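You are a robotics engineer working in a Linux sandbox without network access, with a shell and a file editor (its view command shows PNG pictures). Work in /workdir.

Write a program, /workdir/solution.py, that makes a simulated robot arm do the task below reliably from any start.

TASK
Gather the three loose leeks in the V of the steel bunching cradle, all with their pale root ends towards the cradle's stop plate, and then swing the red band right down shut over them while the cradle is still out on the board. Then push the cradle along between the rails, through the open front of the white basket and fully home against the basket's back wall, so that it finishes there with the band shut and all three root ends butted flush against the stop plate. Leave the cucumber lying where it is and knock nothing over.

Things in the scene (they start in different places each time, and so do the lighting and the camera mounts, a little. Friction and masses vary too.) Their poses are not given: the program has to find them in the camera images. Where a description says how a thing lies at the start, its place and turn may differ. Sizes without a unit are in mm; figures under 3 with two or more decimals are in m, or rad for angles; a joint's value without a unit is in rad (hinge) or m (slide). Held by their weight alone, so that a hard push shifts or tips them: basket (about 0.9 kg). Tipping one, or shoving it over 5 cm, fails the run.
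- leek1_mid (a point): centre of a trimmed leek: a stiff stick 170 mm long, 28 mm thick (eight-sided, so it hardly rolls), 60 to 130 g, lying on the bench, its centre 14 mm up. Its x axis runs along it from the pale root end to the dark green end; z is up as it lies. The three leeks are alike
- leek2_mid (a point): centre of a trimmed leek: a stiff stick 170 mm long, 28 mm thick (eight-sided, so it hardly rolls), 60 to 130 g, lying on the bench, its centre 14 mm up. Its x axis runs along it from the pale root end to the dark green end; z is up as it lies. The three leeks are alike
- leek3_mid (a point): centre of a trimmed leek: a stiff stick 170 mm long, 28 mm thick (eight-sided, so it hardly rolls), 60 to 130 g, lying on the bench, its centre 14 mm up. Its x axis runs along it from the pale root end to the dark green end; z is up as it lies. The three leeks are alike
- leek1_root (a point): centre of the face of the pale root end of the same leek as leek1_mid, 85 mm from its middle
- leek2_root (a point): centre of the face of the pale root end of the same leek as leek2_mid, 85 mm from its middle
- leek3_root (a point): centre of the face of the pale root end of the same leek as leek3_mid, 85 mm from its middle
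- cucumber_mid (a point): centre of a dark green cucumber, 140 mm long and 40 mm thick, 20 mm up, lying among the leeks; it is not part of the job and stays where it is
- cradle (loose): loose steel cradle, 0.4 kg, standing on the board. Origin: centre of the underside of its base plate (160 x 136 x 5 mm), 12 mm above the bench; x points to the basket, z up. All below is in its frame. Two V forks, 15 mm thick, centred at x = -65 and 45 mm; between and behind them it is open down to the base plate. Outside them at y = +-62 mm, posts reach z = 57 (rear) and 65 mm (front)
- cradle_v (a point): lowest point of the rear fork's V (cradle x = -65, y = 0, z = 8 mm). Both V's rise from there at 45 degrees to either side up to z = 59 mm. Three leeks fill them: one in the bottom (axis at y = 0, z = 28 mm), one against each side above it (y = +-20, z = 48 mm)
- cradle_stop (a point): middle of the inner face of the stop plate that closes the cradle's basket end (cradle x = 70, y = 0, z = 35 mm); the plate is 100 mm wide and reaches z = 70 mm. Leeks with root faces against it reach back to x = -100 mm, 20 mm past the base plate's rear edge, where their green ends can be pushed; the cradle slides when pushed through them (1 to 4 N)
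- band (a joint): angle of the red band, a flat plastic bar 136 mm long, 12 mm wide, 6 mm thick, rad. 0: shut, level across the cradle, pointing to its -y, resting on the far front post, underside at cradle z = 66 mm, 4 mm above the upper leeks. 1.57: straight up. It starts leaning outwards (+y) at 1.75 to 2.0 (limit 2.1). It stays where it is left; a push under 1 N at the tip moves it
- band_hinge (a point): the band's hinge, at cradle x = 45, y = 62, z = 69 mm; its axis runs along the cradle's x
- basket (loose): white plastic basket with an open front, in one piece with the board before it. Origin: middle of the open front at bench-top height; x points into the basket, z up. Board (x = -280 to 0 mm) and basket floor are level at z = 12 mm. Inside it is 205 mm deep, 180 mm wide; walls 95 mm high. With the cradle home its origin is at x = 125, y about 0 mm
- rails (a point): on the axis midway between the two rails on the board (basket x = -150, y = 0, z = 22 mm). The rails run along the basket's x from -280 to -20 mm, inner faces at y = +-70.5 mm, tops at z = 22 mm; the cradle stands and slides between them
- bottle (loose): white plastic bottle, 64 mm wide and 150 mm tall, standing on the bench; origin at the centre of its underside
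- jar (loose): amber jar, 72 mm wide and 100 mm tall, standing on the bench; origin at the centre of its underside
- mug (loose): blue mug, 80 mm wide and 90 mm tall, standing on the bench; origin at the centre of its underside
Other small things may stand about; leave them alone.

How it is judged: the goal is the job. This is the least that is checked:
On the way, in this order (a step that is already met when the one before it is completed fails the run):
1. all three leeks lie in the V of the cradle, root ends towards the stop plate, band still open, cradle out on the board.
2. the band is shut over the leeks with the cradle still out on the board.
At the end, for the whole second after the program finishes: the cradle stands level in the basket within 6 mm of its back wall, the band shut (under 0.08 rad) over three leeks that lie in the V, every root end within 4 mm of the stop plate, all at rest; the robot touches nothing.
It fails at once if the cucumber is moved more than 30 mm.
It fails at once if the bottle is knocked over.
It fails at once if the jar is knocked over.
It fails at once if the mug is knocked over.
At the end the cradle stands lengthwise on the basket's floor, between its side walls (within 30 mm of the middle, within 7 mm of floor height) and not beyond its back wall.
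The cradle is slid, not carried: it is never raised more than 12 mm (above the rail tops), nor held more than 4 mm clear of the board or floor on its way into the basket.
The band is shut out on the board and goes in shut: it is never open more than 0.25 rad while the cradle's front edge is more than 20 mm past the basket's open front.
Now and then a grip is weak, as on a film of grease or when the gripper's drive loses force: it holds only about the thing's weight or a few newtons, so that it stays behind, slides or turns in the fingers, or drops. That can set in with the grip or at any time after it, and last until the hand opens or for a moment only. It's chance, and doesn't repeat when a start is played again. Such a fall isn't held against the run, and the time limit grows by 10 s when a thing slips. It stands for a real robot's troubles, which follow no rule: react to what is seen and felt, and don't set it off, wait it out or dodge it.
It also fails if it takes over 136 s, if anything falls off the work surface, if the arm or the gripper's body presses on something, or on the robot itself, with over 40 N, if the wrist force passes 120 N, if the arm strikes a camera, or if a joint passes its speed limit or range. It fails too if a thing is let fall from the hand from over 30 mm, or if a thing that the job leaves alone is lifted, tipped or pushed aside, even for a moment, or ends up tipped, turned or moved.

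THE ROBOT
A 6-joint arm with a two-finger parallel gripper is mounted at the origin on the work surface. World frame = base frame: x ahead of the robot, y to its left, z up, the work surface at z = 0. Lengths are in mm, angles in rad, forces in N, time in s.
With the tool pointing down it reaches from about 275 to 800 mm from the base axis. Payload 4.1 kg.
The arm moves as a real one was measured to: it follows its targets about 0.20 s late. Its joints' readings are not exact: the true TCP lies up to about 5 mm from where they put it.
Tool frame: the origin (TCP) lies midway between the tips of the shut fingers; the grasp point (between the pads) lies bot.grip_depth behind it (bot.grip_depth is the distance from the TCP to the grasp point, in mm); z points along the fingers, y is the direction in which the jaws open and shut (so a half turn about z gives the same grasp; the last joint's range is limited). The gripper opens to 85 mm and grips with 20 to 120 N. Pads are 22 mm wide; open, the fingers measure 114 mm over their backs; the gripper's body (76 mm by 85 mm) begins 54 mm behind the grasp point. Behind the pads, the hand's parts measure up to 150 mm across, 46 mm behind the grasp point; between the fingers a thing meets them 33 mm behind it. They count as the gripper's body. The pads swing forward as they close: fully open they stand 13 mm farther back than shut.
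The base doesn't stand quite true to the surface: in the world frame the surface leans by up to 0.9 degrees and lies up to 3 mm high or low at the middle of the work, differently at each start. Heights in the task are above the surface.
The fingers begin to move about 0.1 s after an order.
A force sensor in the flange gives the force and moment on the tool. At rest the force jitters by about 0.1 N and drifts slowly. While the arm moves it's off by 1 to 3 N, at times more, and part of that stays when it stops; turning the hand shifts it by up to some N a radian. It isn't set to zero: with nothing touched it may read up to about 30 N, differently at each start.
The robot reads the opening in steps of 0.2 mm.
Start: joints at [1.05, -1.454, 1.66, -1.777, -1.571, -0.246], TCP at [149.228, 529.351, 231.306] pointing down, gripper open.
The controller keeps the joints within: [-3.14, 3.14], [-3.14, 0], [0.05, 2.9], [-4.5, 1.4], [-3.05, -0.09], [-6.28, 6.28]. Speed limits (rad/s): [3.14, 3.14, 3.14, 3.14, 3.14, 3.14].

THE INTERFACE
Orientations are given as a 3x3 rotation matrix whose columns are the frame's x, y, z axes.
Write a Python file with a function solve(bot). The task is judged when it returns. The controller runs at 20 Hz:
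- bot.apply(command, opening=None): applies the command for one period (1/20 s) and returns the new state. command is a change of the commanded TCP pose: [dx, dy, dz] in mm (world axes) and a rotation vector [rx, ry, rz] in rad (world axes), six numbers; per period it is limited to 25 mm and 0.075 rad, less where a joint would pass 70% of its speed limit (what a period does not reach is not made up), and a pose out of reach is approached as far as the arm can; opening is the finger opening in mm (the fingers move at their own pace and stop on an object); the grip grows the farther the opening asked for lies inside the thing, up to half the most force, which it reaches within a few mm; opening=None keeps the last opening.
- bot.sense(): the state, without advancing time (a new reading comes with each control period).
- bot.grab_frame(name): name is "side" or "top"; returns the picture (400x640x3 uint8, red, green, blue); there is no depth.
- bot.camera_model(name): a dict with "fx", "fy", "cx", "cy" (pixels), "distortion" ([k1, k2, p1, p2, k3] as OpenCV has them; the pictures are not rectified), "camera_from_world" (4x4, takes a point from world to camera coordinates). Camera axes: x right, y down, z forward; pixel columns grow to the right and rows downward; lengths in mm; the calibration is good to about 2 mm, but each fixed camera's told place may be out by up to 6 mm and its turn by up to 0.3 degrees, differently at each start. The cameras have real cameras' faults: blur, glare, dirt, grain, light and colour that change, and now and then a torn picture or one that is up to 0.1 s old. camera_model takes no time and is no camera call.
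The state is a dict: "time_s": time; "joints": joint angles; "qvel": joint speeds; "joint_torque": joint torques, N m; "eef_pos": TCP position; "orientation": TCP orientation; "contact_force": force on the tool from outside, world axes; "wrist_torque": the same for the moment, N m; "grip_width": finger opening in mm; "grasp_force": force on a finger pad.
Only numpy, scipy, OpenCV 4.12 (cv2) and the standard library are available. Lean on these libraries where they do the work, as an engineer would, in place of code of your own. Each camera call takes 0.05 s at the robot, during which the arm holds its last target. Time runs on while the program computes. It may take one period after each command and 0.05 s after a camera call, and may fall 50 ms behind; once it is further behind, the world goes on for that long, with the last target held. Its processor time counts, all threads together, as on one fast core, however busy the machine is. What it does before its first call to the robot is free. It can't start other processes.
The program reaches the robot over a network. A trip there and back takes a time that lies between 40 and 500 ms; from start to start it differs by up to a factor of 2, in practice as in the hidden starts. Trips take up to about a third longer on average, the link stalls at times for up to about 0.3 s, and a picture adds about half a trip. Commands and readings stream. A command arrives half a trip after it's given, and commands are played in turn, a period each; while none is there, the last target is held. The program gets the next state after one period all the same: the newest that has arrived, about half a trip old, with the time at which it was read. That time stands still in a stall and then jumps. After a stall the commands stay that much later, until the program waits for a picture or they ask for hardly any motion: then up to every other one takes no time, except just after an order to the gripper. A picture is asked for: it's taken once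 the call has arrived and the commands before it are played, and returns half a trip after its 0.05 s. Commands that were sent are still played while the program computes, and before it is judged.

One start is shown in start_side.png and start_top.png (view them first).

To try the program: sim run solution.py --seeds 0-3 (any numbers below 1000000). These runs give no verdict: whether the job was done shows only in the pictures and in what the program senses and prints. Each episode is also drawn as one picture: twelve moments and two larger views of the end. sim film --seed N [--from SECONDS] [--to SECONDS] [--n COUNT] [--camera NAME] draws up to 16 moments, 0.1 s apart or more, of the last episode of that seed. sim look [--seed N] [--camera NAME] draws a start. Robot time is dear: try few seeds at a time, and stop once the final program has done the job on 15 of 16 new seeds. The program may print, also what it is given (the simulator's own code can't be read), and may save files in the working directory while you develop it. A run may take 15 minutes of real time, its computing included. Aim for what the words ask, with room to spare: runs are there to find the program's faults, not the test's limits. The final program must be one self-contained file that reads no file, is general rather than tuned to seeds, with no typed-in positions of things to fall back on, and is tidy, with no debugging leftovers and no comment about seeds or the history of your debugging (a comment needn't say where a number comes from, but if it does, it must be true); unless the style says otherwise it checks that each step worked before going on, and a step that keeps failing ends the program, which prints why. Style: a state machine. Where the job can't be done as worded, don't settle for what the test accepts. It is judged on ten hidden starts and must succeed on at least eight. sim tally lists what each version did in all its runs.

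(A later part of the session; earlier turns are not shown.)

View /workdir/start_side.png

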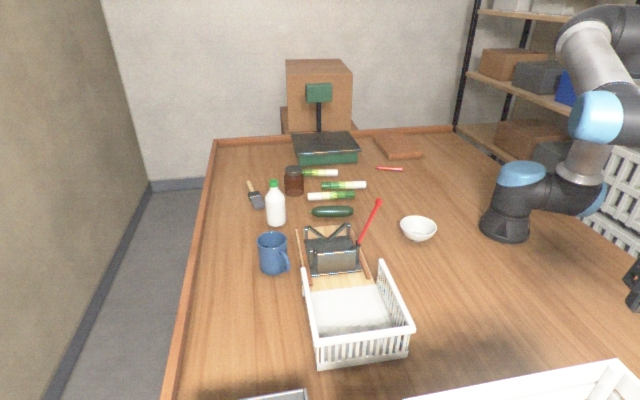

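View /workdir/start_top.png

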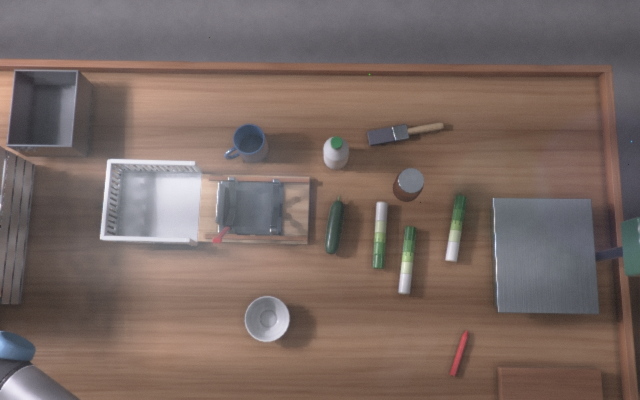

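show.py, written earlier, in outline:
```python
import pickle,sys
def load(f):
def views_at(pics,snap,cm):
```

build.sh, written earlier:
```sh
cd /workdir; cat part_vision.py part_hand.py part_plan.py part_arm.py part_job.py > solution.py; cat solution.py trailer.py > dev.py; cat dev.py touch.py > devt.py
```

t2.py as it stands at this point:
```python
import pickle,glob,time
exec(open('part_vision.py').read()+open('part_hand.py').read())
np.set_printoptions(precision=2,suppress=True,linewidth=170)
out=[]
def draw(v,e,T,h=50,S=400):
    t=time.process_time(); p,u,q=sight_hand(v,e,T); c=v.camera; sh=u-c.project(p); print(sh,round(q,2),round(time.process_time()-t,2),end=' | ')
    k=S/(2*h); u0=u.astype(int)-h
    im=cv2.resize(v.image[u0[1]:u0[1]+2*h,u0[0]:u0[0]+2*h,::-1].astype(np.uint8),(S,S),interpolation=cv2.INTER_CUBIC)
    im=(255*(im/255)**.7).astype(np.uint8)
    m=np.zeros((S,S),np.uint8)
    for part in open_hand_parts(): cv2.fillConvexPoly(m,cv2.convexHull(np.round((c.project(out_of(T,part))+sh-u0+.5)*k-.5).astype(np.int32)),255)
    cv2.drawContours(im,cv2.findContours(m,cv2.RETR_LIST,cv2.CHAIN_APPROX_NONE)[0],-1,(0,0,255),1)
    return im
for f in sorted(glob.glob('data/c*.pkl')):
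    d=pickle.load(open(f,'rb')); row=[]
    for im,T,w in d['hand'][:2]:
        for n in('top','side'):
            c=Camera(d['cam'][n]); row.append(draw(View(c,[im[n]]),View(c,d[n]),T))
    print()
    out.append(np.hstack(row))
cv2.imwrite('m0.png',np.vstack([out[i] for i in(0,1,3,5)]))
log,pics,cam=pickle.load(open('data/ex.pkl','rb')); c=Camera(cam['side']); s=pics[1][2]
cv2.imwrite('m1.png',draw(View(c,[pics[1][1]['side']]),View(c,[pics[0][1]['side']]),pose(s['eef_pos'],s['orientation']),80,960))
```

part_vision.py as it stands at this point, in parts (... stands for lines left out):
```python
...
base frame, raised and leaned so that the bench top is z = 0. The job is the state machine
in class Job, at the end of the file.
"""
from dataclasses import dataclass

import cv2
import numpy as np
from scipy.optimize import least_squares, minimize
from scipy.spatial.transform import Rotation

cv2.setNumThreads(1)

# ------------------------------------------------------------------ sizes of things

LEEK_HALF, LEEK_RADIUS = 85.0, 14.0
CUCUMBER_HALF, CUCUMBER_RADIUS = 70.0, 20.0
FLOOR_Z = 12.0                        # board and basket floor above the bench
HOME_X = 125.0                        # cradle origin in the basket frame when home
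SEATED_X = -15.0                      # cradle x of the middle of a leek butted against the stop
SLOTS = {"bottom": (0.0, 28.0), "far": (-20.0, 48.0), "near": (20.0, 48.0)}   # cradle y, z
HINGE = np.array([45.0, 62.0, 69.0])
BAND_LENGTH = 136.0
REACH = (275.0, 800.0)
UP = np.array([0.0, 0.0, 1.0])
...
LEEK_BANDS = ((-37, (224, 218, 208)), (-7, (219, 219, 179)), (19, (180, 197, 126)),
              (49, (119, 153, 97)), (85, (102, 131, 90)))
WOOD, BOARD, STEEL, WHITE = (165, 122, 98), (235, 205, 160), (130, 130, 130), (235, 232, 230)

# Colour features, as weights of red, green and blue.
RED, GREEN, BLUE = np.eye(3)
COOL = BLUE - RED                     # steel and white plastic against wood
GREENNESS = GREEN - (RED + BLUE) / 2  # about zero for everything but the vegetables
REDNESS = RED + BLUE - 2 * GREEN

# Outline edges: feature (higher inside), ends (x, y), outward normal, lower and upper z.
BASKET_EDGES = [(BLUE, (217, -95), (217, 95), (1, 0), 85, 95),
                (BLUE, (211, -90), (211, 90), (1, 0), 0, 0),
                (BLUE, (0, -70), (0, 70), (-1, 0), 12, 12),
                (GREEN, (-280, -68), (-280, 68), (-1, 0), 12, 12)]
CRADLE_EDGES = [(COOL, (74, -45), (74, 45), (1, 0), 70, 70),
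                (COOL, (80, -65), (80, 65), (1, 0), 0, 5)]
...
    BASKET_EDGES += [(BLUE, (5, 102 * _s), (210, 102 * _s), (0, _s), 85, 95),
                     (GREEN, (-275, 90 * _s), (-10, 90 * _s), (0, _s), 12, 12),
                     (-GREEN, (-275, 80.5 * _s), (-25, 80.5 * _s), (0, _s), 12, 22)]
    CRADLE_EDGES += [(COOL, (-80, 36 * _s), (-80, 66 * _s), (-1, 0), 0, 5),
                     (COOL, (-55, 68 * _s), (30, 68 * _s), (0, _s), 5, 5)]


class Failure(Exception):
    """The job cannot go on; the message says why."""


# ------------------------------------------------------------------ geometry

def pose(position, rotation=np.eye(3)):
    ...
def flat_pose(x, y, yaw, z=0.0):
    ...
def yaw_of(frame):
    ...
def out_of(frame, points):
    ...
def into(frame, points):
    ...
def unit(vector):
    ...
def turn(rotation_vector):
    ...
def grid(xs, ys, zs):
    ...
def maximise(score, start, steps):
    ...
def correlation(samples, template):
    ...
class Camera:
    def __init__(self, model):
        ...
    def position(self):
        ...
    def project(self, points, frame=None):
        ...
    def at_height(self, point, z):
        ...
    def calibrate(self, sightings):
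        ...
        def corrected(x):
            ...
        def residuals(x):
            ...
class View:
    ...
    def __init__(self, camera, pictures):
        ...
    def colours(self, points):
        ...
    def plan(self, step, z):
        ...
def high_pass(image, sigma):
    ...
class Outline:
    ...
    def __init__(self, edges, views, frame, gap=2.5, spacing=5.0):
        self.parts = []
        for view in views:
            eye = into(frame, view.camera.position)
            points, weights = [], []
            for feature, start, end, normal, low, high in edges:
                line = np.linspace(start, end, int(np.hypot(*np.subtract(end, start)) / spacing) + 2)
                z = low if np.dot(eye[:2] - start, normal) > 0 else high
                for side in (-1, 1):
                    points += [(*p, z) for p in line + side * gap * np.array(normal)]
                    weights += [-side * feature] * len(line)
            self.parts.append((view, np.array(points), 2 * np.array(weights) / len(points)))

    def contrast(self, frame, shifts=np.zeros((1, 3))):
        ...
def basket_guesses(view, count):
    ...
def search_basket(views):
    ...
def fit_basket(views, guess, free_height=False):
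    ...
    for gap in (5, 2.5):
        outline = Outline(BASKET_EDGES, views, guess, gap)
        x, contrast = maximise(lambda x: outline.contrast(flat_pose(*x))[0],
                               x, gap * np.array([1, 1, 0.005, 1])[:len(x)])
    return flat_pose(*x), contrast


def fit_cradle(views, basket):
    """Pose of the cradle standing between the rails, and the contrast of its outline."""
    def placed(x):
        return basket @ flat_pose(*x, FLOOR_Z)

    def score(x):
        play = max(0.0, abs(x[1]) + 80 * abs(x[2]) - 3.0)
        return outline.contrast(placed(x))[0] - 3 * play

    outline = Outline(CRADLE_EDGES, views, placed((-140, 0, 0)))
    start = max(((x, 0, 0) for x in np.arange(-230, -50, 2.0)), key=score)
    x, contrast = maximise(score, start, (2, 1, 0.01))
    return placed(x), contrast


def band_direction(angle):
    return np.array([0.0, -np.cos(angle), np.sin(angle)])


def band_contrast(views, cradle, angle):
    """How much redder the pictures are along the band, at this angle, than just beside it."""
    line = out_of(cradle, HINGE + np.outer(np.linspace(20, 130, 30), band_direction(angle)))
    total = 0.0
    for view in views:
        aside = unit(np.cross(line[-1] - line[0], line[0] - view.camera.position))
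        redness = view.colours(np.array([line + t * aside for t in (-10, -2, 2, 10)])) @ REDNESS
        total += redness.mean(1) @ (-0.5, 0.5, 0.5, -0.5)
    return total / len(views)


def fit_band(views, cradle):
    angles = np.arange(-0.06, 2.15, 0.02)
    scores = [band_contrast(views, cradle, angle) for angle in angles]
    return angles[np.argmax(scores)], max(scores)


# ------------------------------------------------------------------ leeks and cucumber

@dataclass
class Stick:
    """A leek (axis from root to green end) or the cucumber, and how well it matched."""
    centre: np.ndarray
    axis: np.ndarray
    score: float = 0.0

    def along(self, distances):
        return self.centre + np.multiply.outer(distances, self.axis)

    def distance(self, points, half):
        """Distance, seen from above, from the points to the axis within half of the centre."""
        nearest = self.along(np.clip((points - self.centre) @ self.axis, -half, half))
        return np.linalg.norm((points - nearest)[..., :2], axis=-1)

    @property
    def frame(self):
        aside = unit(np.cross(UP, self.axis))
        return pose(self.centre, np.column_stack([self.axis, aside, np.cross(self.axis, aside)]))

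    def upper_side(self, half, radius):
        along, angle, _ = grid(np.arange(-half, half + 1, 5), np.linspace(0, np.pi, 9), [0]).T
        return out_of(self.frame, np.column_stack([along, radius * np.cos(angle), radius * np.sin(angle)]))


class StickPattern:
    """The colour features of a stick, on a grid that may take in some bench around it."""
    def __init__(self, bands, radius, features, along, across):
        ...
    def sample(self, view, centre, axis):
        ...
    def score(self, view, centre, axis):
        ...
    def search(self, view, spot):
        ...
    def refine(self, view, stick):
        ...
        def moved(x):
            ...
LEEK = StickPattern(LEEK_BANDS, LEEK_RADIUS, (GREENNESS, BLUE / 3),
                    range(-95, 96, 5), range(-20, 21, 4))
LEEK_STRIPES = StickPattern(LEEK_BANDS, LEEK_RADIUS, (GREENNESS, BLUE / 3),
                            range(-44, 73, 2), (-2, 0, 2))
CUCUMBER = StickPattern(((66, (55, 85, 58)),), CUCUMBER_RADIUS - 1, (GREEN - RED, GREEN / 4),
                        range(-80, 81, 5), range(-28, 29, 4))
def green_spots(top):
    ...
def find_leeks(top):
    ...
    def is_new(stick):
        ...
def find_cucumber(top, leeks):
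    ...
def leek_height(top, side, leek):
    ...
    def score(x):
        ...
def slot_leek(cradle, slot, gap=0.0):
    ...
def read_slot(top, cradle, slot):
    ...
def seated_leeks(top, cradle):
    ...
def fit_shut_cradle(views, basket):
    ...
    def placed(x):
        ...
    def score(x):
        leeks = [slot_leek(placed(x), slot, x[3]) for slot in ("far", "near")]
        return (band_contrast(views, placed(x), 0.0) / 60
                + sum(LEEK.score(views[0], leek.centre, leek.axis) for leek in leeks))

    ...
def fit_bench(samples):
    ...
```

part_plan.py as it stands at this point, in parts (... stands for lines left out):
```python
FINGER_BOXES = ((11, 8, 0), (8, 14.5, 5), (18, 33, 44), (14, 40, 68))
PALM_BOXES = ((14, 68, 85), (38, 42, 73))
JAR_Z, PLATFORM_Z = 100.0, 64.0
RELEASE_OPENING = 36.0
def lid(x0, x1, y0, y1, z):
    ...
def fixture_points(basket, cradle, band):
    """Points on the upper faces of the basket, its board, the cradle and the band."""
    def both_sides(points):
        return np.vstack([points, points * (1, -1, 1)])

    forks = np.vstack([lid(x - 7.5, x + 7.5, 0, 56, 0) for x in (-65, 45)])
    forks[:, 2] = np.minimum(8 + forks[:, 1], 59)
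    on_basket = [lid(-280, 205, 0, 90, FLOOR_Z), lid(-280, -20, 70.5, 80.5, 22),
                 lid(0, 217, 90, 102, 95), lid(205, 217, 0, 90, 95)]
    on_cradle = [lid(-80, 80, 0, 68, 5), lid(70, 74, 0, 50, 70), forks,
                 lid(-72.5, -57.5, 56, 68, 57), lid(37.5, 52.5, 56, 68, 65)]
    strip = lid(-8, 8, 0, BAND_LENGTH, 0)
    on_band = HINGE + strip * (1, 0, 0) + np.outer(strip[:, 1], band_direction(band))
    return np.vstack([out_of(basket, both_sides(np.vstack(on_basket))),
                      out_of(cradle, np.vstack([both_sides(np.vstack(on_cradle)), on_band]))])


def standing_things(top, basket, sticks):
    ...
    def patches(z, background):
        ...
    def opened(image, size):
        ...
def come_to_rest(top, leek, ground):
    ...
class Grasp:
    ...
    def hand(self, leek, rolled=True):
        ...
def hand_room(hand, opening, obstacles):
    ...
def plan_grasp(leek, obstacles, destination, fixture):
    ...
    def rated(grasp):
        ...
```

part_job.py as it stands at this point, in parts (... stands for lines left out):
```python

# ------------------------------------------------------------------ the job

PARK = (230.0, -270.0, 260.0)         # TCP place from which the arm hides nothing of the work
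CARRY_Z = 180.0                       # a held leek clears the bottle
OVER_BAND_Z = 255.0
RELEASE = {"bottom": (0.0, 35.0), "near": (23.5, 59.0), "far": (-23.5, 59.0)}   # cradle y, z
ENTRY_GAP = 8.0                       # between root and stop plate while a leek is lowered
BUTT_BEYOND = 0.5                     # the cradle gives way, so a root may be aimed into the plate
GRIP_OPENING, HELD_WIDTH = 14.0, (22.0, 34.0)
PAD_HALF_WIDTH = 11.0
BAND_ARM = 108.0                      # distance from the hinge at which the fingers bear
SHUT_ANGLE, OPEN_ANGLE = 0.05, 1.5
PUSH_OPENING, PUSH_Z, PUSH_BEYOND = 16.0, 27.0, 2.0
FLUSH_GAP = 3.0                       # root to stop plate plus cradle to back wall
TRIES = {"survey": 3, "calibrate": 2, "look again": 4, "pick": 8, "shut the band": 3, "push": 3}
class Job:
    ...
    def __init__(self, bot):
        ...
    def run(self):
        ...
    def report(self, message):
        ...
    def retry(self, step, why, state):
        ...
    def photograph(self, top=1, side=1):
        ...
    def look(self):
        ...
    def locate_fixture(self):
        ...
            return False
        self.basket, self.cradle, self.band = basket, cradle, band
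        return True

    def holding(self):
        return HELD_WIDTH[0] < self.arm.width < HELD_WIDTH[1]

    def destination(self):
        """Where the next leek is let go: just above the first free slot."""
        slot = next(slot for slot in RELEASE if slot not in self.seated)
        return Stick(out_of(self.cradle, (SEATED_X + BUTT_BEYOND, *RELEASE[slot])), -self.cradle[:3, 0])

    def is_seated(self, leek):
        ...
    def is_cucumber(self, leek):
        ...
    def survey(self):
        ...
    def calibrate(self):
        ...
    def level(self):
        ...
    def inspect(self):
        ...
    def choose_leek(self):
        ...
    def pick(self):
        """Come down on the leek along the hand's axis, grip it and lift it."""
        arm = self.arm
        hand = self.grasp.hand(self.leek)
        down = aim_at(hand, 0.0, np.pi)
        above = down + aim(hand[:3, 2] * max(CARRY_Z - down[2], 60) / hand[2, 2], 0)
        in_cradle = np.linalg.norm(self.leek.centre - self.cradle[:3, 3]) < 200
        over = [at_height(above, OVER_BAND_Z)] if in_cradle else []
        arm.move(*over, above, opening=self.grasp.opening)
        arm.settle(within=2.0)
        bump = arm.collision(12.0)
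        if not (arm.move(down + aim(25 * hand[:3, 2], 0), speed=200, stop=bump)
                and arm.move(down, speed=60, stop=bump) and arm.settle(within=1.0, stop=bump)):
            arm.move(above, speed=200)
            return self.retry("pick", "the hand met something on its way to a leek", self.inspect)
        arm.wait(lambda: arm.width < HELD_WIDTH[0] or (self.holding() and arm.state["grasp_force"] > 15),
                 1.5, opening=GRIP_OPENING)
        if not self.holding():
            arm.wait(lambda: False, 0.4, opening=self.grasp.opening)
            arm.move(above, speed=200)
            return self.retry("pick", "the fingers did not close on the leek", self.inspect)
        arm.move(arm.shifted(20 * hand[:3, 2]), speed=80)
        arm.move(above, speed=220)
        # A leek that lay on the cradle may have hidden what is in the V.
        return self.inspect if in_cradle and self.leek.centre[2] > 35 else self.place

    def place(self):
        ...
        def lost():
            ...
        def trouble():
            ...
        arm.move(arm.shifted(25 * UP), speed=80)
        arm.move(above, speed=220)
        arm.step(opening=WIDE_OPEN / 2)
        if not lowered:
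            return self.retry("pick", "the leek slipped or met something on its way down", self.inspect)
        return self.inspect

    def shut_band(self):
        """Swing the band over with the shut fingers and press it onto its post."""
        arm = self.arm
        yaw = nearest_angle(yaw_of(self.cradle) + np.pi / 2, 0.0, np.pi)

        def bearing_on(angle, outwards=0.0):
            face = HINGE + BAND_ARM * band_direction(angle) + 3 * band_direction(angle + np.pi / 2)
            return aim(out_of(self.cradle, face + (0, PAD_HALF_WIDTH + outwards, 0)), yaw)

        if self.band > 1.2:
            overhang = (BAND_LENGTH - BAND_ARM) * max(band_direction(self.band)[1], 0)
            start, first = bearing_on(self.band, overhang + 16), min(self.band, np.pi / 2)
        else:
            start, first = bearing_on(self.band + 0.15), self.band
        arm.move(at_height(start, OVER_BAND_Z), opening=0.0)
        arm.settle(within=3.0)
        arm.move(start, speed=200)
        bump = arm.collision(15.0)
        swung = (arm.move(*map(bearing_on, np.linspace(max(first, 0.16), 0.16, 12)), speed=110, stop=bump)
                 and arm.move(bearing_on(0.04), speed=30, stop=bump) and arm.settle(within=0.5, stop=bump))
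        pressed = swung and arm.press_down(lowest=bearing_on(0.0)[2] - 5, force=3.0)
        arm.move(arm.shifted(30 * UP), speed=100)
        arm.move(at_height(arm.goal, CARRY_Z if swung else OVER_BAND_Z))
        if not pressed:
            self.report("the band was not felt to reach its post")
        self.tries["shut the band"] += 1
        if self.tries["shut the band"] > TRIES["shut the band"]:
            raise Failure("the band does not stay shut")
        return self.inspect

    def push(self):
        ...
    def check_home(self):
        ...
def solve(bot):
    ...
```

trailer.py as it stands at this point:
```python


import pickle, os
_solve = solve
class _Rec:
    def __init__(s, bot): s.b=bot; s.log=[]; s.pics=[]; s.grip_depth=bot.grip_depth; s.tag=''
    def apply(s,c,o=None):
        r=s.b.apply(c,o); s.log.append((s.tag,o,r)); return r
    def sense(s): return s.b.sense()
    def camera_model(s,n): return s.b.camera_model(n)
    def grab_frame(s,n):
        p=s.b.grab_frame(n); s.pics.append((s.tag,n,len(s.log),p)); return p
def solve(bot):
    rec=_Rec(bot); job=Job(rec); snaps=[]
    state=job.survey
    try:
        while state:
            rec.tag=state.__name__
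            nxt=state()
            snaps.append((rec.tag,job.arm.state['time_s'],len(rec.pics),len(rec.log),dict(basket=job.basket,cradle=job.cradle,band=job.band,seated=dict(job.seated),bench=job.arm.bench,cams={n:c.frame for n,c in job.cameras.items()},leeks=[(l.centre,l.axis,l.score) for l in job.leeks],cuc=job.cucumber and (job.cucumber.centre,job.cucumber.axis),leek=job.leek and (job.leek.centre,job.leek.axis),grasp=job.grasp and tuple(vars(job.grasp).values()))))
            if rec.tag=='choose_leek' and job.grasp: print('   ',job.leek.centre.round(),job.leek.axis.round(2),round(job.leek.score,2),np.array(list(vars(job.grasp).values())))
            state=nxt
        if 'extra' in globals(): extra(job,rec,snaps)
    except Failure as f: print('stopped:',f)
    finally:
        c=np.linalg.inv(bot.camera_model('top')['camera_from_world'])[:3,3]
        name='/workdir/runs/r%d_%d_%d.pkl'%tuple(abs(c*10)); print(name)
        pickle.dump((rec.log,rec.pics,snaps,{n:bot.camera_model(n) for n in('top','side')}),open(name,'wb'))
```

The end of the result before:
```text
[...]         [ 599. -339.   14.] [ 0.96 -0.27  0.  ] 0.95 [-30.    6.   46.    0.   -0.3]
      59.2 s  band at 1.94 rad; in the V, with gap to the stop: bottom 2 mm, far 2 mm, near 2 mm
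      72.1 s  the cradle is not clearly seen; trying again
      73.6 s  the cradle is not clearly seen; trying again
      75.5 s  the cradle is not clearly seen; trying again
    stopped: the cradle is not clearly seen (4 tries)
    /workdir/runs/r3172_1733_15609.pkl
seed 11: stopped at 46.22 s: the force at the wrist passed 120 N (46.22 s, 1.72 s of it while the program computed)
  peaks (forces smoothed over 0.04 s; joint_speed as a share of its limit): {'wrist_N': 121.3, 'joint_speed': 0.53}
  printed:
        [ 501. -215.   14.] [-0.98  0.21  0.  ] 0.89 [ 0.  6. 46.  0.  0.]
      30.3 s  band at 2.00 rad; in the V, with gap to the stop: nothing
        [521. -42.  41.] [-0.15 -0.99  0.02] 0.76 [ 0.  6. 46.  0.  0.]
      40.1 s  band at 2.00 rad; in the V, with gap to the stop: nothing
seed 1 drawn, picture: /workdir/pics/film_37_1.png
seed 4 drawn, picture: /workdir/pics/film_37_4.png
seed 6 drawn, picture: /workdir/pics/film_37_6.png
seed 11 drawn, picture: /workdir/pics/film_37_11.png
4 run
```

```bash
cd /workdir; ls runs; cat > t5.py <<'E'
from show import *
import glob
out=[]
for f in sorted(glob.glob('runs/*')):
    log,pics,snaps,cm=load(f)
    for s in snaps:
        if s[0] in('inspect','level'):
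            V=views_at(pics,s,cm); b,bc=fit_basket(V,s[4]['basket']); c,cc=fit_cradle(V,b)
            print(f[5:10],s[0],round(s[1]),round(bc),round(cc),into(b,c[:3,3]),round(yaw_of(c)-yaw_of(b),3),np.array(fit_band(V,c)),np.array(fit_band(V,s[4]['cradle'])))
    top,side=V; c=s[4]['cradle']; im=rect(top,c,55)
    for x in(-100,45,70): cv2.line(im,(260+2*x,0),(260+2*x,90),(255,0,0))
    u=side.camera.project(out_of(c,(0,0,50))).astype(int)
    out.append(np.hstack([im,cv2.resize(side.image[u[1]-45:u[1]+45,u[0]-45:u[0]+45,::-1].astype(np.uint8),(360,360),interpolation=cv2.INTER_CUBIC)]))
cv2.imwrite('m0.png',np.vstack(out))
E
python3 t5.py; sim film --seed 11 --from 24 --to 46.2 --n 16
```

View /workdir/m0.png

View /workdir/pics/film_37_11.png

```text
r2783_1640_15713.pkl
r2829_1538_15658.pkl
r3172_1733_15609.pkl
r2783 level 12 33 21 [-121.35   -0.33   12.  ] 0.007 [ 1.96 51.13] [ 1.96 49.4 ]
r2783 inspect 27 30 18 [-117.81   -0.4    12.  ] 0.021 [ 1.94 46.47] [ 1.94 46.73]
r2783 inspect 36 32 20 [-118.07   -0.46   12.  ] 0.011 [ 1.96 48.93] [ 1.94 49.69]
r2783 inspect 52 33 20 [-113.77   -0.03   12.  ] 0.005 [ 1.94 51.04] [ 1.94 50.97]
r2783 inspect 67 32 19 [-108.73   -0.04   12.  ] 0.035 [ 1.94 50.16] [ 1.94 50.25]
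r2783 inspect 81 29 16 [-145.52   -0.55   12.  ] 0.008 [0.96 4.45] [ 0.02 54.95]
r2783 inspect 82 33 21 [-145.53   -0.43   12.  ] 0.01 [0.96 5.72] [ 0.02 61.78]
r2783 inspect 84 33 19 [-145.67   -0.37   12.  ] 0.012 [0.96 5.42] [ 0.02 60.72]
r2829 level 13 17 21 [-155.87   -0.64   12.  ] 0.004 [ 1.84 65.44] [ 1.84 66.71]
r2829 inspect 28 17 20 [-151.93   -0.41   12.  ] 0.008 [ 1.84 61.19] [ 1.84 64.18]
r2829 inspect 44 18 17 [-148.95   -0.52   12.  ] -0.001 [ 1.86 64.14] [ 1.86 63.48]
r2829 inspect 61 18 16 [-143.96   -0.95   12.  ] 0.017 [ 1.86 63.69] [ 1.86 61.81]
r2829 inspect 74 16 16 [-179.69   -0.92   12.  ] 0.02 [0.74 4.87] [ 0.04 70.26]
r2829 inspect 76 17 17 [-179.88   -0.7    12.  ] 0.021 [0.74 5.06] [ 0.04 76.89]
r2829 inspect 78 17 18 [-179.48   -0.91   12.  ] 0.026 [0.74 4.62] [ 0.04 77.14]
r3172 level 12 35 20 [-107.95    1.36   12.  ] -0.014 [ 1.92 51.41] [ 1.92 51.24]
r3172 inspect 27 36 20 [-105.36    1.22   12.  ] -0.016 [ 1.92 49.47] [ 1.92 50.72]
r3172 inspect 43 36 20 [-104.16    1.25   12.  ] -0.019 [ 1.92 52.01] [ 1.94 51.01]
r3172 inspect 59 36 19 [-102.15    0.77   12.  ] -0.015 [ 1.94 49.84] [ 1.94 49.73]
r3172 inspect 72 37 20 [-136.59    2.46   12.  ] -0.006 [0.9  3.27] [ 0.   97.06]
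r3172 inspect 74 35 20 [-136.3     2.43   12.  ] -0.003 [0.9  5.08] [ 0.   92.14]
r3172 inspect 76 36 19 [-136.51    2.33   12.  ] -0.001 [0.9  3.67] [ 0.   96.13]
picture: /workdir/pics/part_0_11.png
```

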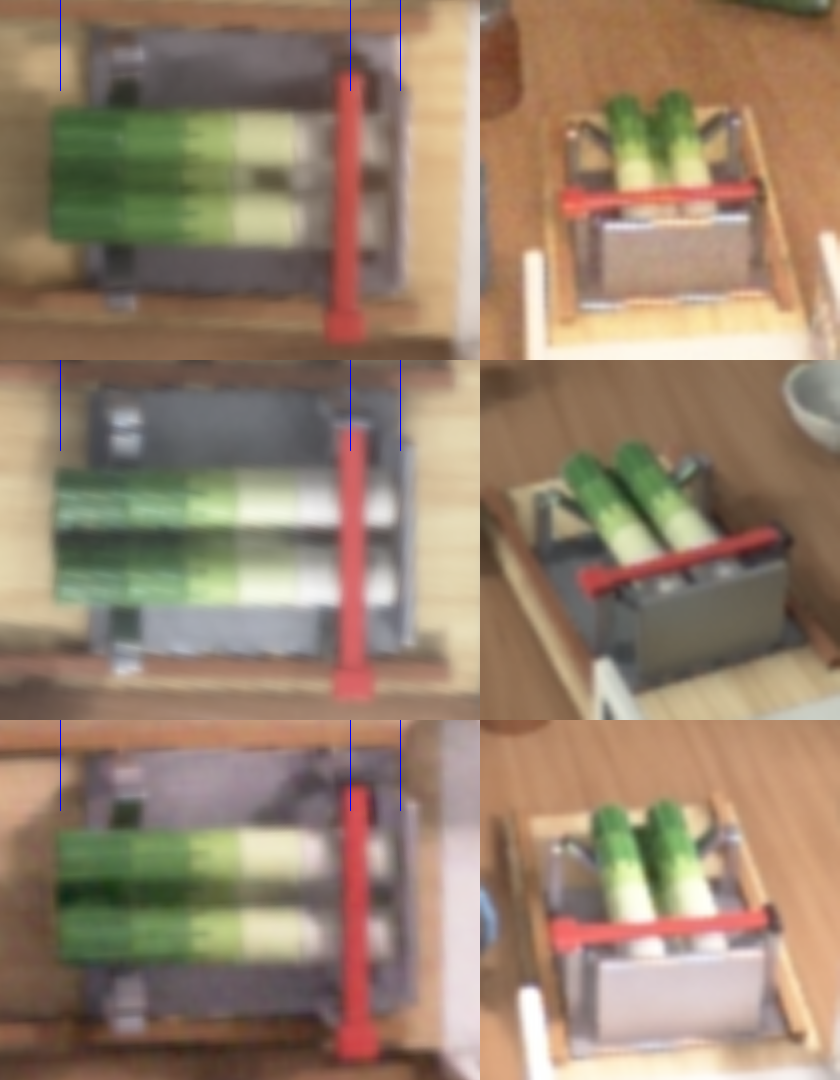

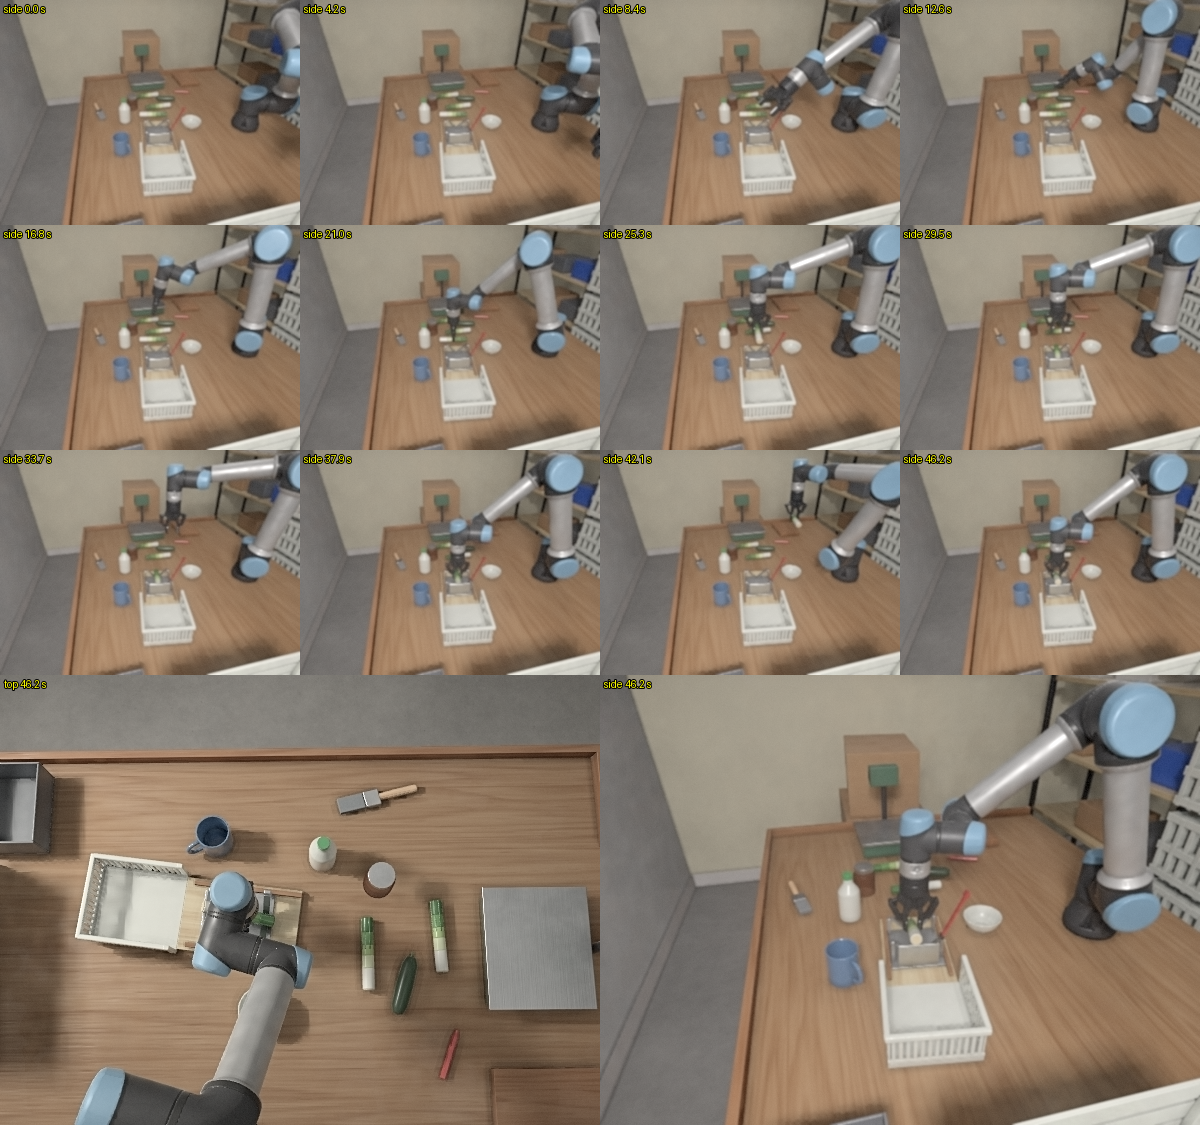

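```bash
cd /workdir; cat > t6.py <<'E'
from show import *
import glob
for f in sorted(glob.glob('runs/*')):
    log,pics,snaps,cm=load(f)
    print(f,[ (round(l[2]['grip_width'],1),round(l[2]['grasp_force'])) for l in log if l[0]=='place'][5::60])
    for s in snaps:
        if s[0]=='inspect' and s[1]<70:
            V=views_at(pics,s,cm); b=s[4]['basket']; c=s[4]['cradle']; x=into(b,c[:3,3])
            g=np.mean(list(s[4]['seated'].values())); c=b@flat_pose(x[0]-g,x[1],0,12)
            xs=np.arange(-8,8,.25); o=[]
            for v in V:
                lv=View(v.camera,[v.image]); lv.image=100*np.log(v.image+10)
                for vv,ft in((v,COOL),(lv,BLUE-GREEN)):
                  r=[]
                  for e in (CRADLE_EDGES[0],CRADLE_EDGES[1],CRADLE_EDGES[2],CRADLE_EDGES[4]):
                    sc=Outline([(ft,*e[1:])],[vv],c).contrast(c,np.outer(xs,c[:3,0])); r.append('%5.1f/%2d'%(xs[sc.argmax()],sc.max()))
                  o.append(' '.join(r))
                sc=[[band_contrast([v],c@flat_pose(d,0,0),s[4]['band']+a) for d in xs] for a in(0,)]; o.append('B%5.1f'%xs[np.argmax(sc[0])])
            print(round(g,1),' | '.join(o))
log,pics,snaps,cm=load(sorted(glob.glob('runs/*'))[0])
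i=[k for k,s in enumerate(snaps) if s[0]=='pick'][1]
print([(round(l[2]['time_s'],1),round(l[2]['eef_pos'][2]),round(l[2]['grip_width'],1),round(l[2]['grasp_force'],1)) for l in log[snaps[i][3]-45:snaps[i+1][3]]])
E
python3 t6.py | sed 's/np.float64//g'
```

```text
runs/r2783_1640_15713.pkl [(26.1, 62), (26.1, 62), (36.1, 0), (26.3, 62), (36.1, 0), (26.3, 61), (36.1, 0)]
4.5   3.8/31   7.8/26   0.5/22   1.5/22 |   4.0/15   7.8/12   1.0/19   2.2/17 | B  1.0 |   6.8/ 3   0.0/15   5.5/12   2.5/11 |   7.8/ 1  -0.5/ 7   7.5/ 4   7.8/ 5 | B  4.0
4.5   3.8/37   7.8/31   0.2/26   1.5/27 |   4.0/16   7.8/13   0.8/19   2.0/17 | B  1.0 |   7.0/ 5   0.5/15   5.2/12   1.5/11 |   7.8/ 1  -1.2/ 7   7.8/ 4   7.8/ 3 | B  3.8
4.8   3.5/36   7.8/30   0.2/26   1.5/21 |   4.0/15   7.8/12   0.5/19   2.0/17 | B  2.5 |   7.8/ 8   0.0/15   1.8/11   7.8/ 7 |   7.8/ 1  -1.0/ 7   7.5/ 3   7.8/ 3 | B  3.5
5.2   4.0/36   7.8/27   2.2/15   0.5/20 |   4.2/15   7.8/11   2.2/13   0.8/16 | B -0.8 |   7.8/ 4   0.2/14   7.2/10   4.2/ 6 |   7.8/ 1   0.2/ 6   7.8/ 3   7.8/ 2 | B  2.0
runs/r2829_1538_15658.pkl [(26.1, 60), (26.1, 60), (36.1, 0), (25.9, 60), (36.1, 0), (26.1, 60), (26.1, 60)]
2.5   2.8/38   7.8/26   2.2/32   0.8/24 |   2.8/14   7.8/ 9   2.0/14   1.0/13 | B -3.0 |   2.8/ 5  -0.2/14   3.2/11   2.0/ 8 |   3.2/ 4  -3.5/ 5   6.5/ 4   4.2/ 5 | B -1.8
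3.0   3.2/37   7.8/22   1.8/32   1.8/19 |   3.2/14   7.8/ 8   1.8/13   2.5/12 | B -0.5 |   4.2/ 5   0.2/15   3.5/10   4.8/ 2 |   4.8/ 3  -3.0/ 5   7.5/ 5   2.8/ 6 | B -1.8
3.7   4.0/36   7.8/15   4.0/19   1.8/19 |   4.0/13   7.8/ 6   4.0/ 8   2.2/12 | B -2.5 |   3.8/ 4   0.2/14   7.2/ 9   4.0/ 2 |   4.2/ 3  -2.0/ 5   7.8/ 4   3.8/ 5 | B -1.5
runs/r3172_1733_15609.pkl [(26.3, 62), (26.3, 62), (36.1, 0), (26.5, 60), (36.1, 0), (26.3, 62), (36.1, 0)]
2.0   3.0/37   7.8/17  -0.8/25   0.8/20 |   3.0/14   7.8/ 6  -1.2/20   1.5/14 | B  2.0 |   6.0/ 4   0.0/16   2.0/12   4.5/11 |   0.2/ 0  -0.5/ 7   2.0/ 4   4.5/ 4 | B  0.5
2.0   3.0/36   7.8/15  -1.5/22   1.8/24 |   2.8/13   7.8/ 6  -1.2/16   2.0/16 | B  4.5 |   3.8/ 3  -0.8/16   2.0/11   5.0/10 |   1.2/ 0  -1.0/ 7   2.5/ 4   7.0/ 4 | B -1.0
2.0   3.0/38   7.8/13  -0.5/17   1.2/26 |   3.5/14   7.8/ 4  -0.5/18   1.2/15 | B  3.5 |   6.8/ 2  -1.2/12   2.2/ 9   4.0/10 |   2.5/ 0  -1.2/ 5   3.0/ 4   4.8/ 4 | B -0.5
[(32.7, 20, 46.1, 0.0), (32.7, 19, 46.1, 0.0), (32.8, 18, 46.1, 0.0), (32.8, 16, 46.1, 0.0), (32.9, 16, 46.1, 0.0), (32.9, 16, 46.1, 0.0), (33.0, 15, 46.1, 0.0), (33.0, 15, 46.1, 0.0), (33.1, 15, 46.1, 0.0), (33.1, 15, 46.1, 0.0), (33.2, 15, 46.1, 0.0), (33.2, 15, 46.1, 0.0), (33.3, 15, 46.1, 0.0), (33.3, 15, 46.1, 0.0), (33.4, 15, 41.3, 0.0), (33.4, 15, 31.4, 0.0), (33.5, 15, 26.3, 62.0), (33.5, 15, 26.3, 61.1), (33.6, 15, 26.3, 61.1), (33.6, 15, 26.3, 61.1), (33.7, 15, 26.3, 61.1), (33.7, 15, 27.6, 14.5), (33.8, 15, 27.9, 4.7), (33.8, 15, 27.9, 4.1), (33.8, 15, 27.9, 4.0), (33.8, 15, 27.9, 4.0), (33.8, 15, 27.9, 4.0), (33.8, 15, 27.9, 4.0), (34.1, 18, 27.9, 3.4), (34.1, 21, 27.9, 2.8), (34.2, 22, 27.9, 2.5), (34.2, 24, 27.9, 2.0), (34.3, 26, 27.2, 2.9), (34.3, 28, 25.3, 3.9), (34.4, 29, 21.5, 4.0), (34.4, 31, 18.7, 3.9), (34.5, 33, 15.0, 3.9), (34.5, 34, 14.1, 0.0), (34.6, 36, 14.1, 0.0), (34.6, 40, 14.1, 0.0), (34.7, 45, 14.1, 0.0), (34.7, 51, 14.1, 0.0), (34.8, 58, 14.1, 0.0), (34.8, 63, 14.1, 0.0), (34.9, 72, 14.1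, 0.0), (34.9, 82, 14.1, 0.0), (35.0, 95, 14.1, 0.0)]
```

```bash
cd /workdir; python3 - <<'E'
s=open('part_vision.py').read()
a=s.index('# Outline edges'); b=s.index('class Failure')
s=s[:a]+'''# Outline edges: feature (higher inside), ends (x, y), outward normal, and the edge's height for
# a camera on its outer and on its inner side (None where it is hidden from there).
BASKET_EDGES = [(BLUE, (217, -95), (217, 95), (1, 0), None, 95),
                (BLUE, (211, -90), (211, 90), (1, 0), 0, None),
                (BLUE, (0, -70), (0, 70), (-1, 0), 12, 12),
                (GREEN, (-280, -68), (-280, 68), (-1, 0), 12, 12),
                (BLUE, (5, 102), (210, 102), (0, 1), 85, 95),
                (BLUE, (5, -102), (210, -102), (0, -1), 85, 95),
                (GREEN, (-275, 90), (-10, 90), (0, 1), 12, 12),
                (GREEN, (-275, -90), (-10, -90), (0, -1), 12, 12),
                (-GREEN, (-275, 80.5), (-25, 80.5), (0, 1), 12, 22),
                (-GREEN, (-275, -80.5), (-25, -80.5), (0, -1), 12, 22)]
CRADLE_EDGES = [(COOL, (77, -45), (77, 45), (1, 0), None, 70),
                (COOL, (80, -65), (80, 65), (1, 0), 0, None),
                (COOL, (-79, 36), (-79, 66), (-1, 0), 0, None),
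                (COOL, (-79, -36), (-79, -66), (-1, 0), 0, None),
                (COOL, (-55, 68), (30, 68), (0, 1), 5, 5),
                (COOL, (-55, -68), (30, -68), (0, -1), 5, 5)]


'''+s[b:]
s=s.replace('''            for feature, start, end, normal, low, high in edges:
                line = np.linspace(start, end, int(np.hypot(*np.subtract(end, start)) / spacing) + 2)
                z = low if np.dot(eye[:2] - start, normal) > 0 else high
''','''            for feature, start, end, normal, from_outside, from_inside in edges:
                z = from_outside if np.dot(eye[:2] - start, normal) > 0 else from_inside
                if z is None:
                    continue
                line = np.linspace(start, end, int(np.hypot(*np.subtract(end, start)) / spacing) + 2)
''')
a=s.index('def fit_cradle'); b=s.index('# ------------------------------------------------------------------ leeks')
s=s[:a]+'''def band_direction(angle):
    return np.stack([0 * angle, -np.cos(angle), np.sin(angle)], -1)


def band_contrast(views, cradle, angles):
    """How much redder the pictures are along the band than just beside it, for each angle."""
    directions = band_direction(np.atleast_1d(angles))[:, None]
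    lines = out_of(cradle, HINGE + np.linspace(20, 130, 30)[:, None] * directions)
    contrasts = []
    for view in views:
        aside = np.cross(lines[:, -1:] - lines[:, :1], lines[:, :1] - view.camera.position)
        aside /= np.linalg.norm(aside, axis=-1, keepdims=True)
        redness = view.colours(np.array([lines + t * aside for t in (-10, -2, 2, 10)])) @ REDNESS
        contrasts.append((-0.5, 0.5, 0.5, -0.5) @ redness.mean(-1))
    return np.mean(contrasts, 0)


def fit_band(views, cradle):
    """The band's angle and its contrast."""
    angles = np.arange(-0.06, 2.15, 0.01)
    contrasts = band_contrast(views, cradle, angles)
    return angles[contrasts.argmax()], contrasts.max()


def fit_cradle(views, basket):
    """Pose of the cradle standing between the rails, and the contrast of its outline."""
    def placed(x):
        return basket @ flat_pose(*x, FLOOR_Z)

    def score(x):
        play = abs(x[1]) + 80 * abs(x[2])
        return outline.contrast(placed(x))[0] - 0.1 * play - 3 * max(play - 3, 0)

    outline = Outline(CRADLE_EDGES, views, placed((-140, 0, 0)))
    xs = np.arange(-230, -50, 2.0)
    contrasts = outline.contrast(placed((0, 0, 0)), np.outer(xs, basket[:3, 0]))
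    # Of the places where the outline stands out, the right one also has the band on it.
    peaks = argrelmax(contrasts, order=5)[0]
    peaks = [contrasts.argmax(), *peaks[np.argsort(-contrasts[peaks])[:4]]]
    best = max(peaks, key=lambda i: contrasts[i] + fit_band(views, placed((xs[i], 0, 0)))[1] / 3)
    x, contrast = maximise(score, (xs[best], 0, 0), (2, 1, 0.01))
    return placed(x), contrast


'''+s[b:]
s=s.replace('band_contrast(views, placed(x), 0.0) / 60','band_contrast(views, placed(x), 0.0)[0] / 60')
s=s.replace('from scipy.spatial','from scipy.signal import argrelmax\nfrom scipy.spatial')
open('part_vision.py','w').write(s)

s=open('part_plan.py').read()
s=s.replace('lid(70, 74, 0, 50, 70)','lid(70, 77, 0, 50, 70)')
open('part_plan.py','w').write(s)

s=open('part_job.py').read()
s=s.replace('''ENTRY_GAP = 8.0                       # between root and stop plate while a leek is lowered
''','''ENTRY_Z = 76.0                        # cradle z of a leek's axis, its root just below the plate's top
''')
s=s.replace('GRIP_OPENING, HELD_WIDTH = 14.0, (22.0, 34.0)','GRIP_OPENING, HELD_WIDTH, WEAK_GRIP = 25.0, (25.6, 34.0), 10.0')
a=s.index('        arm.wait(lambda: arm.width < HELD_WIDTH[0]'); b=s.index('    def shut_band')
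s=s[:a]+'''        arm.wait(lambda: arm.width < HELD_WIDTH[0] or self.gripping(), 1.5, opening=GRIP_OPENING)
        if not self.gripping():
            self.let_go(self.grasp.opening)
            arm.move(above, speed=200)
            return self.retry("pick", "the fingers have no firm hold of the leek", self.inspect)
        # Let go from here, a leek falls only a little, and the fingers clear one that stayed.
        clear = down + aim(21 * hand[:3, 2], 0)
        arm.move(clear, speed=80)
        arm.move(above, speed=220, stop=lambda: not self.gripping())
        if not self.gripping():
            if self.holding():
                arm.move(clear, speed=150, stop=lambda: not self.holding())
                arm.settle(within=2.0)
            self.let_go(self.grasp.opening)
            arm.move(above, speed=220)
            return self.retry("pick", "the grip gave way as the leek was lifted", self.inspect)
        # A leek that lay on the cradle may have hidden what is in the V.
        return self.inspect if in_cradle and self.leek.centre[2] > 35 else self.place

    def place(self):
        """Carry the leek in from behind the cradle, lower it, butt it up and let go.

        The root comes down well behind the stop plate and then slides up to it, so that a leek
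        held too far forward moves the cradle a little instead of landing on the plate.
        """
        arm = self.arm
        destination = self.destination()
        swing = nearest_angle(yaw_of(destination.frame) - yaw_of(self.leek.frame), 0.0, 2 * np.pi)
        seat = aim_at(self.grasp.hand(destination, rolled=False), arm.goal[3] + swing, np.pi)
        rise = FLOOR_Z + ENTRY_Z - destination.centre[2]

        def short_of_seat(back, up):
            return seat + aim(up * UP - back * self.cradle[:3, 0], 0)

        def lost():
            return not self.holding()

        above = at_height(short_of_seat(32, 0), CARRY_Z)
        if not (arm.move(at_height(short_of_seat(80, 0), CARRY_Z), above, stop=lost)
                and arm.settle(within=3.0, stop=lost)):
            arm.step(opening=WIDE_OPEN / 2)
            return self.retry("pick", "the leek slipped from the fingers", self.inspect)
        bump = arm.collision(15.0)

        def trouble():
            return lost() or bump()

        lowered = (arm.move(short_of_seat(32, rise + 10), speed=200, stop=trouble)
                   and arm.move(short_of_seat(30, rise), short_of_seat(6, rise), short_of_seat(5, 10),
                                seat, speed=65, stop=trouble)
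                   and arm.settle(within=1.0, stop=trouble))
        if not lowered:
            # The commands run ahead of the arm: go back to where it was when it felt this.
            arm.move(aim(arm.tool[:3, 3] + 3 * UP, seat[3], seat[4:]), speed=200)
        self.let_go(RELEASE_OPENING)
        arm.move(arm.shifted(25 * UP), speed=80)
        arm.move(above, speed=220)
        if not lowered:
            return self.retry("pick", "the leek slipped or met something on its way down", self.inspect)
        return self.inspect

'''+s[b:]
s=s.replace('''    def destination(self):''','''    def gripping(self):
        return self.holding() and self.arm.state["grasp_force"] > WEAK_GRIP

    def let_go(self, opening):
        self.arm.wait(lambda: self.arm.width > opening - 1, 1.5, opening=opening)

    def destination(self):''')
open('part_job.py','w').write(s)

s=open('trailer.py').read()
a=s.index('    finally:')
s=s[:a]+'''    finally:
        dump()
'''
s=s.replace('''    state=job.survey
''','''    state=job.survey
    c=np.linalg.inv(bot.camera_model('top')['camera_from_world'])[:3,3]
    name='/workdir/runs/r%d_%d_%d.pkl'%tuple(abs(c*10)); print(name)
    def dump(): pickle.dump((rec.log,rec.pics,snaps,{n:bot.camera_model(n) for n in('top','side')}),open(name,'wb'))
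''').replace('''            state=nxt
''','''            if rec.tag=='inspect': dump()
            state=nxt
''')
open('trailer.py','w').write(s)
E
sh build.sh; python3 t5.py | cut -c1-120; mkdir -p old; mv runs/* old/; sim run devt.py --seeds 11,2
```

```text
r2783 level 12 36 26 [-125.72   -0.09   12.  ] -0.002 [ 1.96 54.  ] [ 1.95 49.88]
r2783 inspect 27 32 22 [-122.43   -0.61   12.  ] 0.0 [ 1.96 47.91] [ 1.95 47.09]
r2783 inspect 36 35 24 [-122.43   -0.55   12.  ] -0.002 [ 1.96 51.86] [ 1.95 50.24]
r2783 inspect 52 36 25 [-118.29   -0.05   12.  ] -0.007 [ 1.96 51.72] [ 1.95 51.05]
r2783 inspect 67 35 23 [-113.46   -0.2    12.  ] 0.02 [ 1.95 52.53] [ 1.94 50.25]
r2783 inspect 81 31 17 [-113.28    0.03   12.  ] 0.015 [-0.01 67.97] [ 0.03 55.26]
r2783 inspect 82 36 21 [-113.55   -0.06   12.  ] 0.017 [ 0.   78.54] [ 0.03 62.01]
r2783 inspect 84 35 20 [-113.6    -0.12   12.  ] 0.015 [ 0.   75.77] [ 0.03 61.14]
r2829 level 13 18 26 [-157.96   -0.5    12.  ] 0.001 [ 1.85 79.87] [ 1.85 66.98]
r2829 inspect 28 28 26 [-134.64   -0.51   12.  ] 0.006 [ 1.85 76.69] [ 1.85 64.35]
r2829 inspect 44 19 23 [-154.85   -0.35   12.  ] 0.002 [ 1.86 79.84] [ 1.85 63.7 ]
r2829 inspect 61 28 22 [-126.64   -0.72   12.  ] 0.016 [ 1.86 77.53] [ 1.85 61.91]
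r2829 inspect 74 25 19 [-126.29   -0.62   12.  ] 0.015 [ 0.02 76.63] [ 0.03 70.39]
r2829 inspect 76 27 21 [-126.52   -0.58   12.  ] 0.014 [ 0.02 83.43] [ 0.03 77.06]
r2829 inspect 78 28 21 [-126.61   -0.69   12.  ] 0.015 [ 0.02 83.95] [ 0.03 77.34]
r3172 level 12 38 26 [-110.54    1.3    12.  ] -0.005 [ 1.93 51.59] [ 1.93 51.91]
r3172 inspect 27 39 27 [-108.01    1.36   12.  ] -0.008 [ 1.93 52.19] [ 1.92 50.72]
r3172 inspect 43 39 27 [-106.63    1.1    12.  ] -0.009 [ 1.93 51.2 ] [ 1.93 51.83]
r3172 inspect 59 39 27 [-104.58    0.84   12.  ] -0.007 [ 1.93 50.97] [ 1.93 50.32]
r3172 inspect 72 40 21 [-103.98    1.56   12.  ] -0.007 [ 0.   93.95] [ 0.01 97.18]
r3172 inspect 74 38 21 [-104.39    1.17   12.  ] -0.008 [ 0.   85.95] [ 0.   92.14]
r3172 inspect 76 38 20 [-104.39    1.4    12.  ] -0.012 [ 0.   90.47] [ 0.01 96.32]
seed 11: ran (121.37 s, 2.39 s of it while the program computed)
  peaks (forces smoothed over 0.04 s; joint_speed as a share of its limit): {'wrist_N': 18.24, 'joint_speed': 0.55}
  printed:
    /workdir/runs/r2613_1555_15686.pkl
        [ 501. -215.   14.] [-0.98  0.21  0.  ] 0.89 [ 0.  6. 46.  0.  0.]
      30.5 s  band at 2.00 rad; in the V, with gap to the stop: bottom -0 mm
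        [ 448. -306.   14.] [ 1.   -0.01  0.  ] 0.9 [ 0.  6. 46.  0.  0.]
      47.6 s  band at 1.99 rad; in the V, with gap to the stop: bottom -0 mm, near 0 mm
        [ 487. -475.   14.] [1.   0.04 0.  ] 0.89 [ 0.  6. 46.  0.  0.]
      65.1 s  band at 2.00 rad; in the V, with gap to the stop: bottom 0 mm, far 1 mm, near 0 mm
      79.1 s  band at -0.01 rad; in the V, with gap to the stop: bottom -0 mm, near 1 mm
      79.1 s  the band is down, but not over three leeks; trying again
      80.9 s  band at -0.01 rad; in the V, with gap to the stop: bottom 0 mm
      80.9 s  the band is down, but not over three leeks; trying again
      83.6 s  band at -0.01 rad; in the V, with gap to the stop: bottom 0 mm, far 2 mm
      83.6 s  the band is down, but not over three leeks; trying again
      86.3 s  band at -0.01 rad; in the V, with gap to the stop: bottom 0 mm, far 2 mm, near 1 mm
     103.3 s  the band over three leeks is not seen; trying again
     105.2 s  the band over three leeks is not seen; trying again
     107.9 s  band at 0.01 rad; the last root is 0.7 mm short of home
     107.9 s  done
    bench touched at 0.6
seed 2: ran (98.6 s, 2.12 s of it while the program computed)
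  peaks (forces smoothed over 0.04 s; joint_speed as a share of its limit): {'wrist_N': 17.35, 'joint_speed': 0.54}
  printed:
    /workdir/runs/r2708_1544_15665.pkl
        [ 466. -284.   14.] [-1.   -0.05  0.  ] 0.91 [ 0.  6. 46.  0.  0.]
      27.1 s  band at 1.83 rad; in the V, with gap to the stop: bottom 1 mm
        [ 494. -371.   14.] [ 0.97 -0.26  0.  ] 0.94 [ 0.  6. 46.  0.  0.]
      43.0 s  band at 1.83 rad; in the V, with gap to the stop: bottom -0 mm, near 0 mm
        [ 490. -516.   14.] [ 0.97 -0.23  0.  ] 0.95 [-30.    2.   46.   -0.2   0. ]
      58.9 s  band at 1.83 rad; in the V, with gap to the stop: bottom 1 mm, far 2 mm, near 0 mm
      70.2 s  band at 0.01 rad; in the V, with gap to the stop: bottom 0 mm, far 2 mm, near 2 mm
      86.6 s  band at 0.02 rad; the last root is 1.5 mm short of home
      86.6 s  done
    bench touched at 2.7
seed 2 drawn, picture: /workdir/pics/film_39_2.png
seed 11 drawn, picture: /workdir/pics/film_39_11.png
2 run
```

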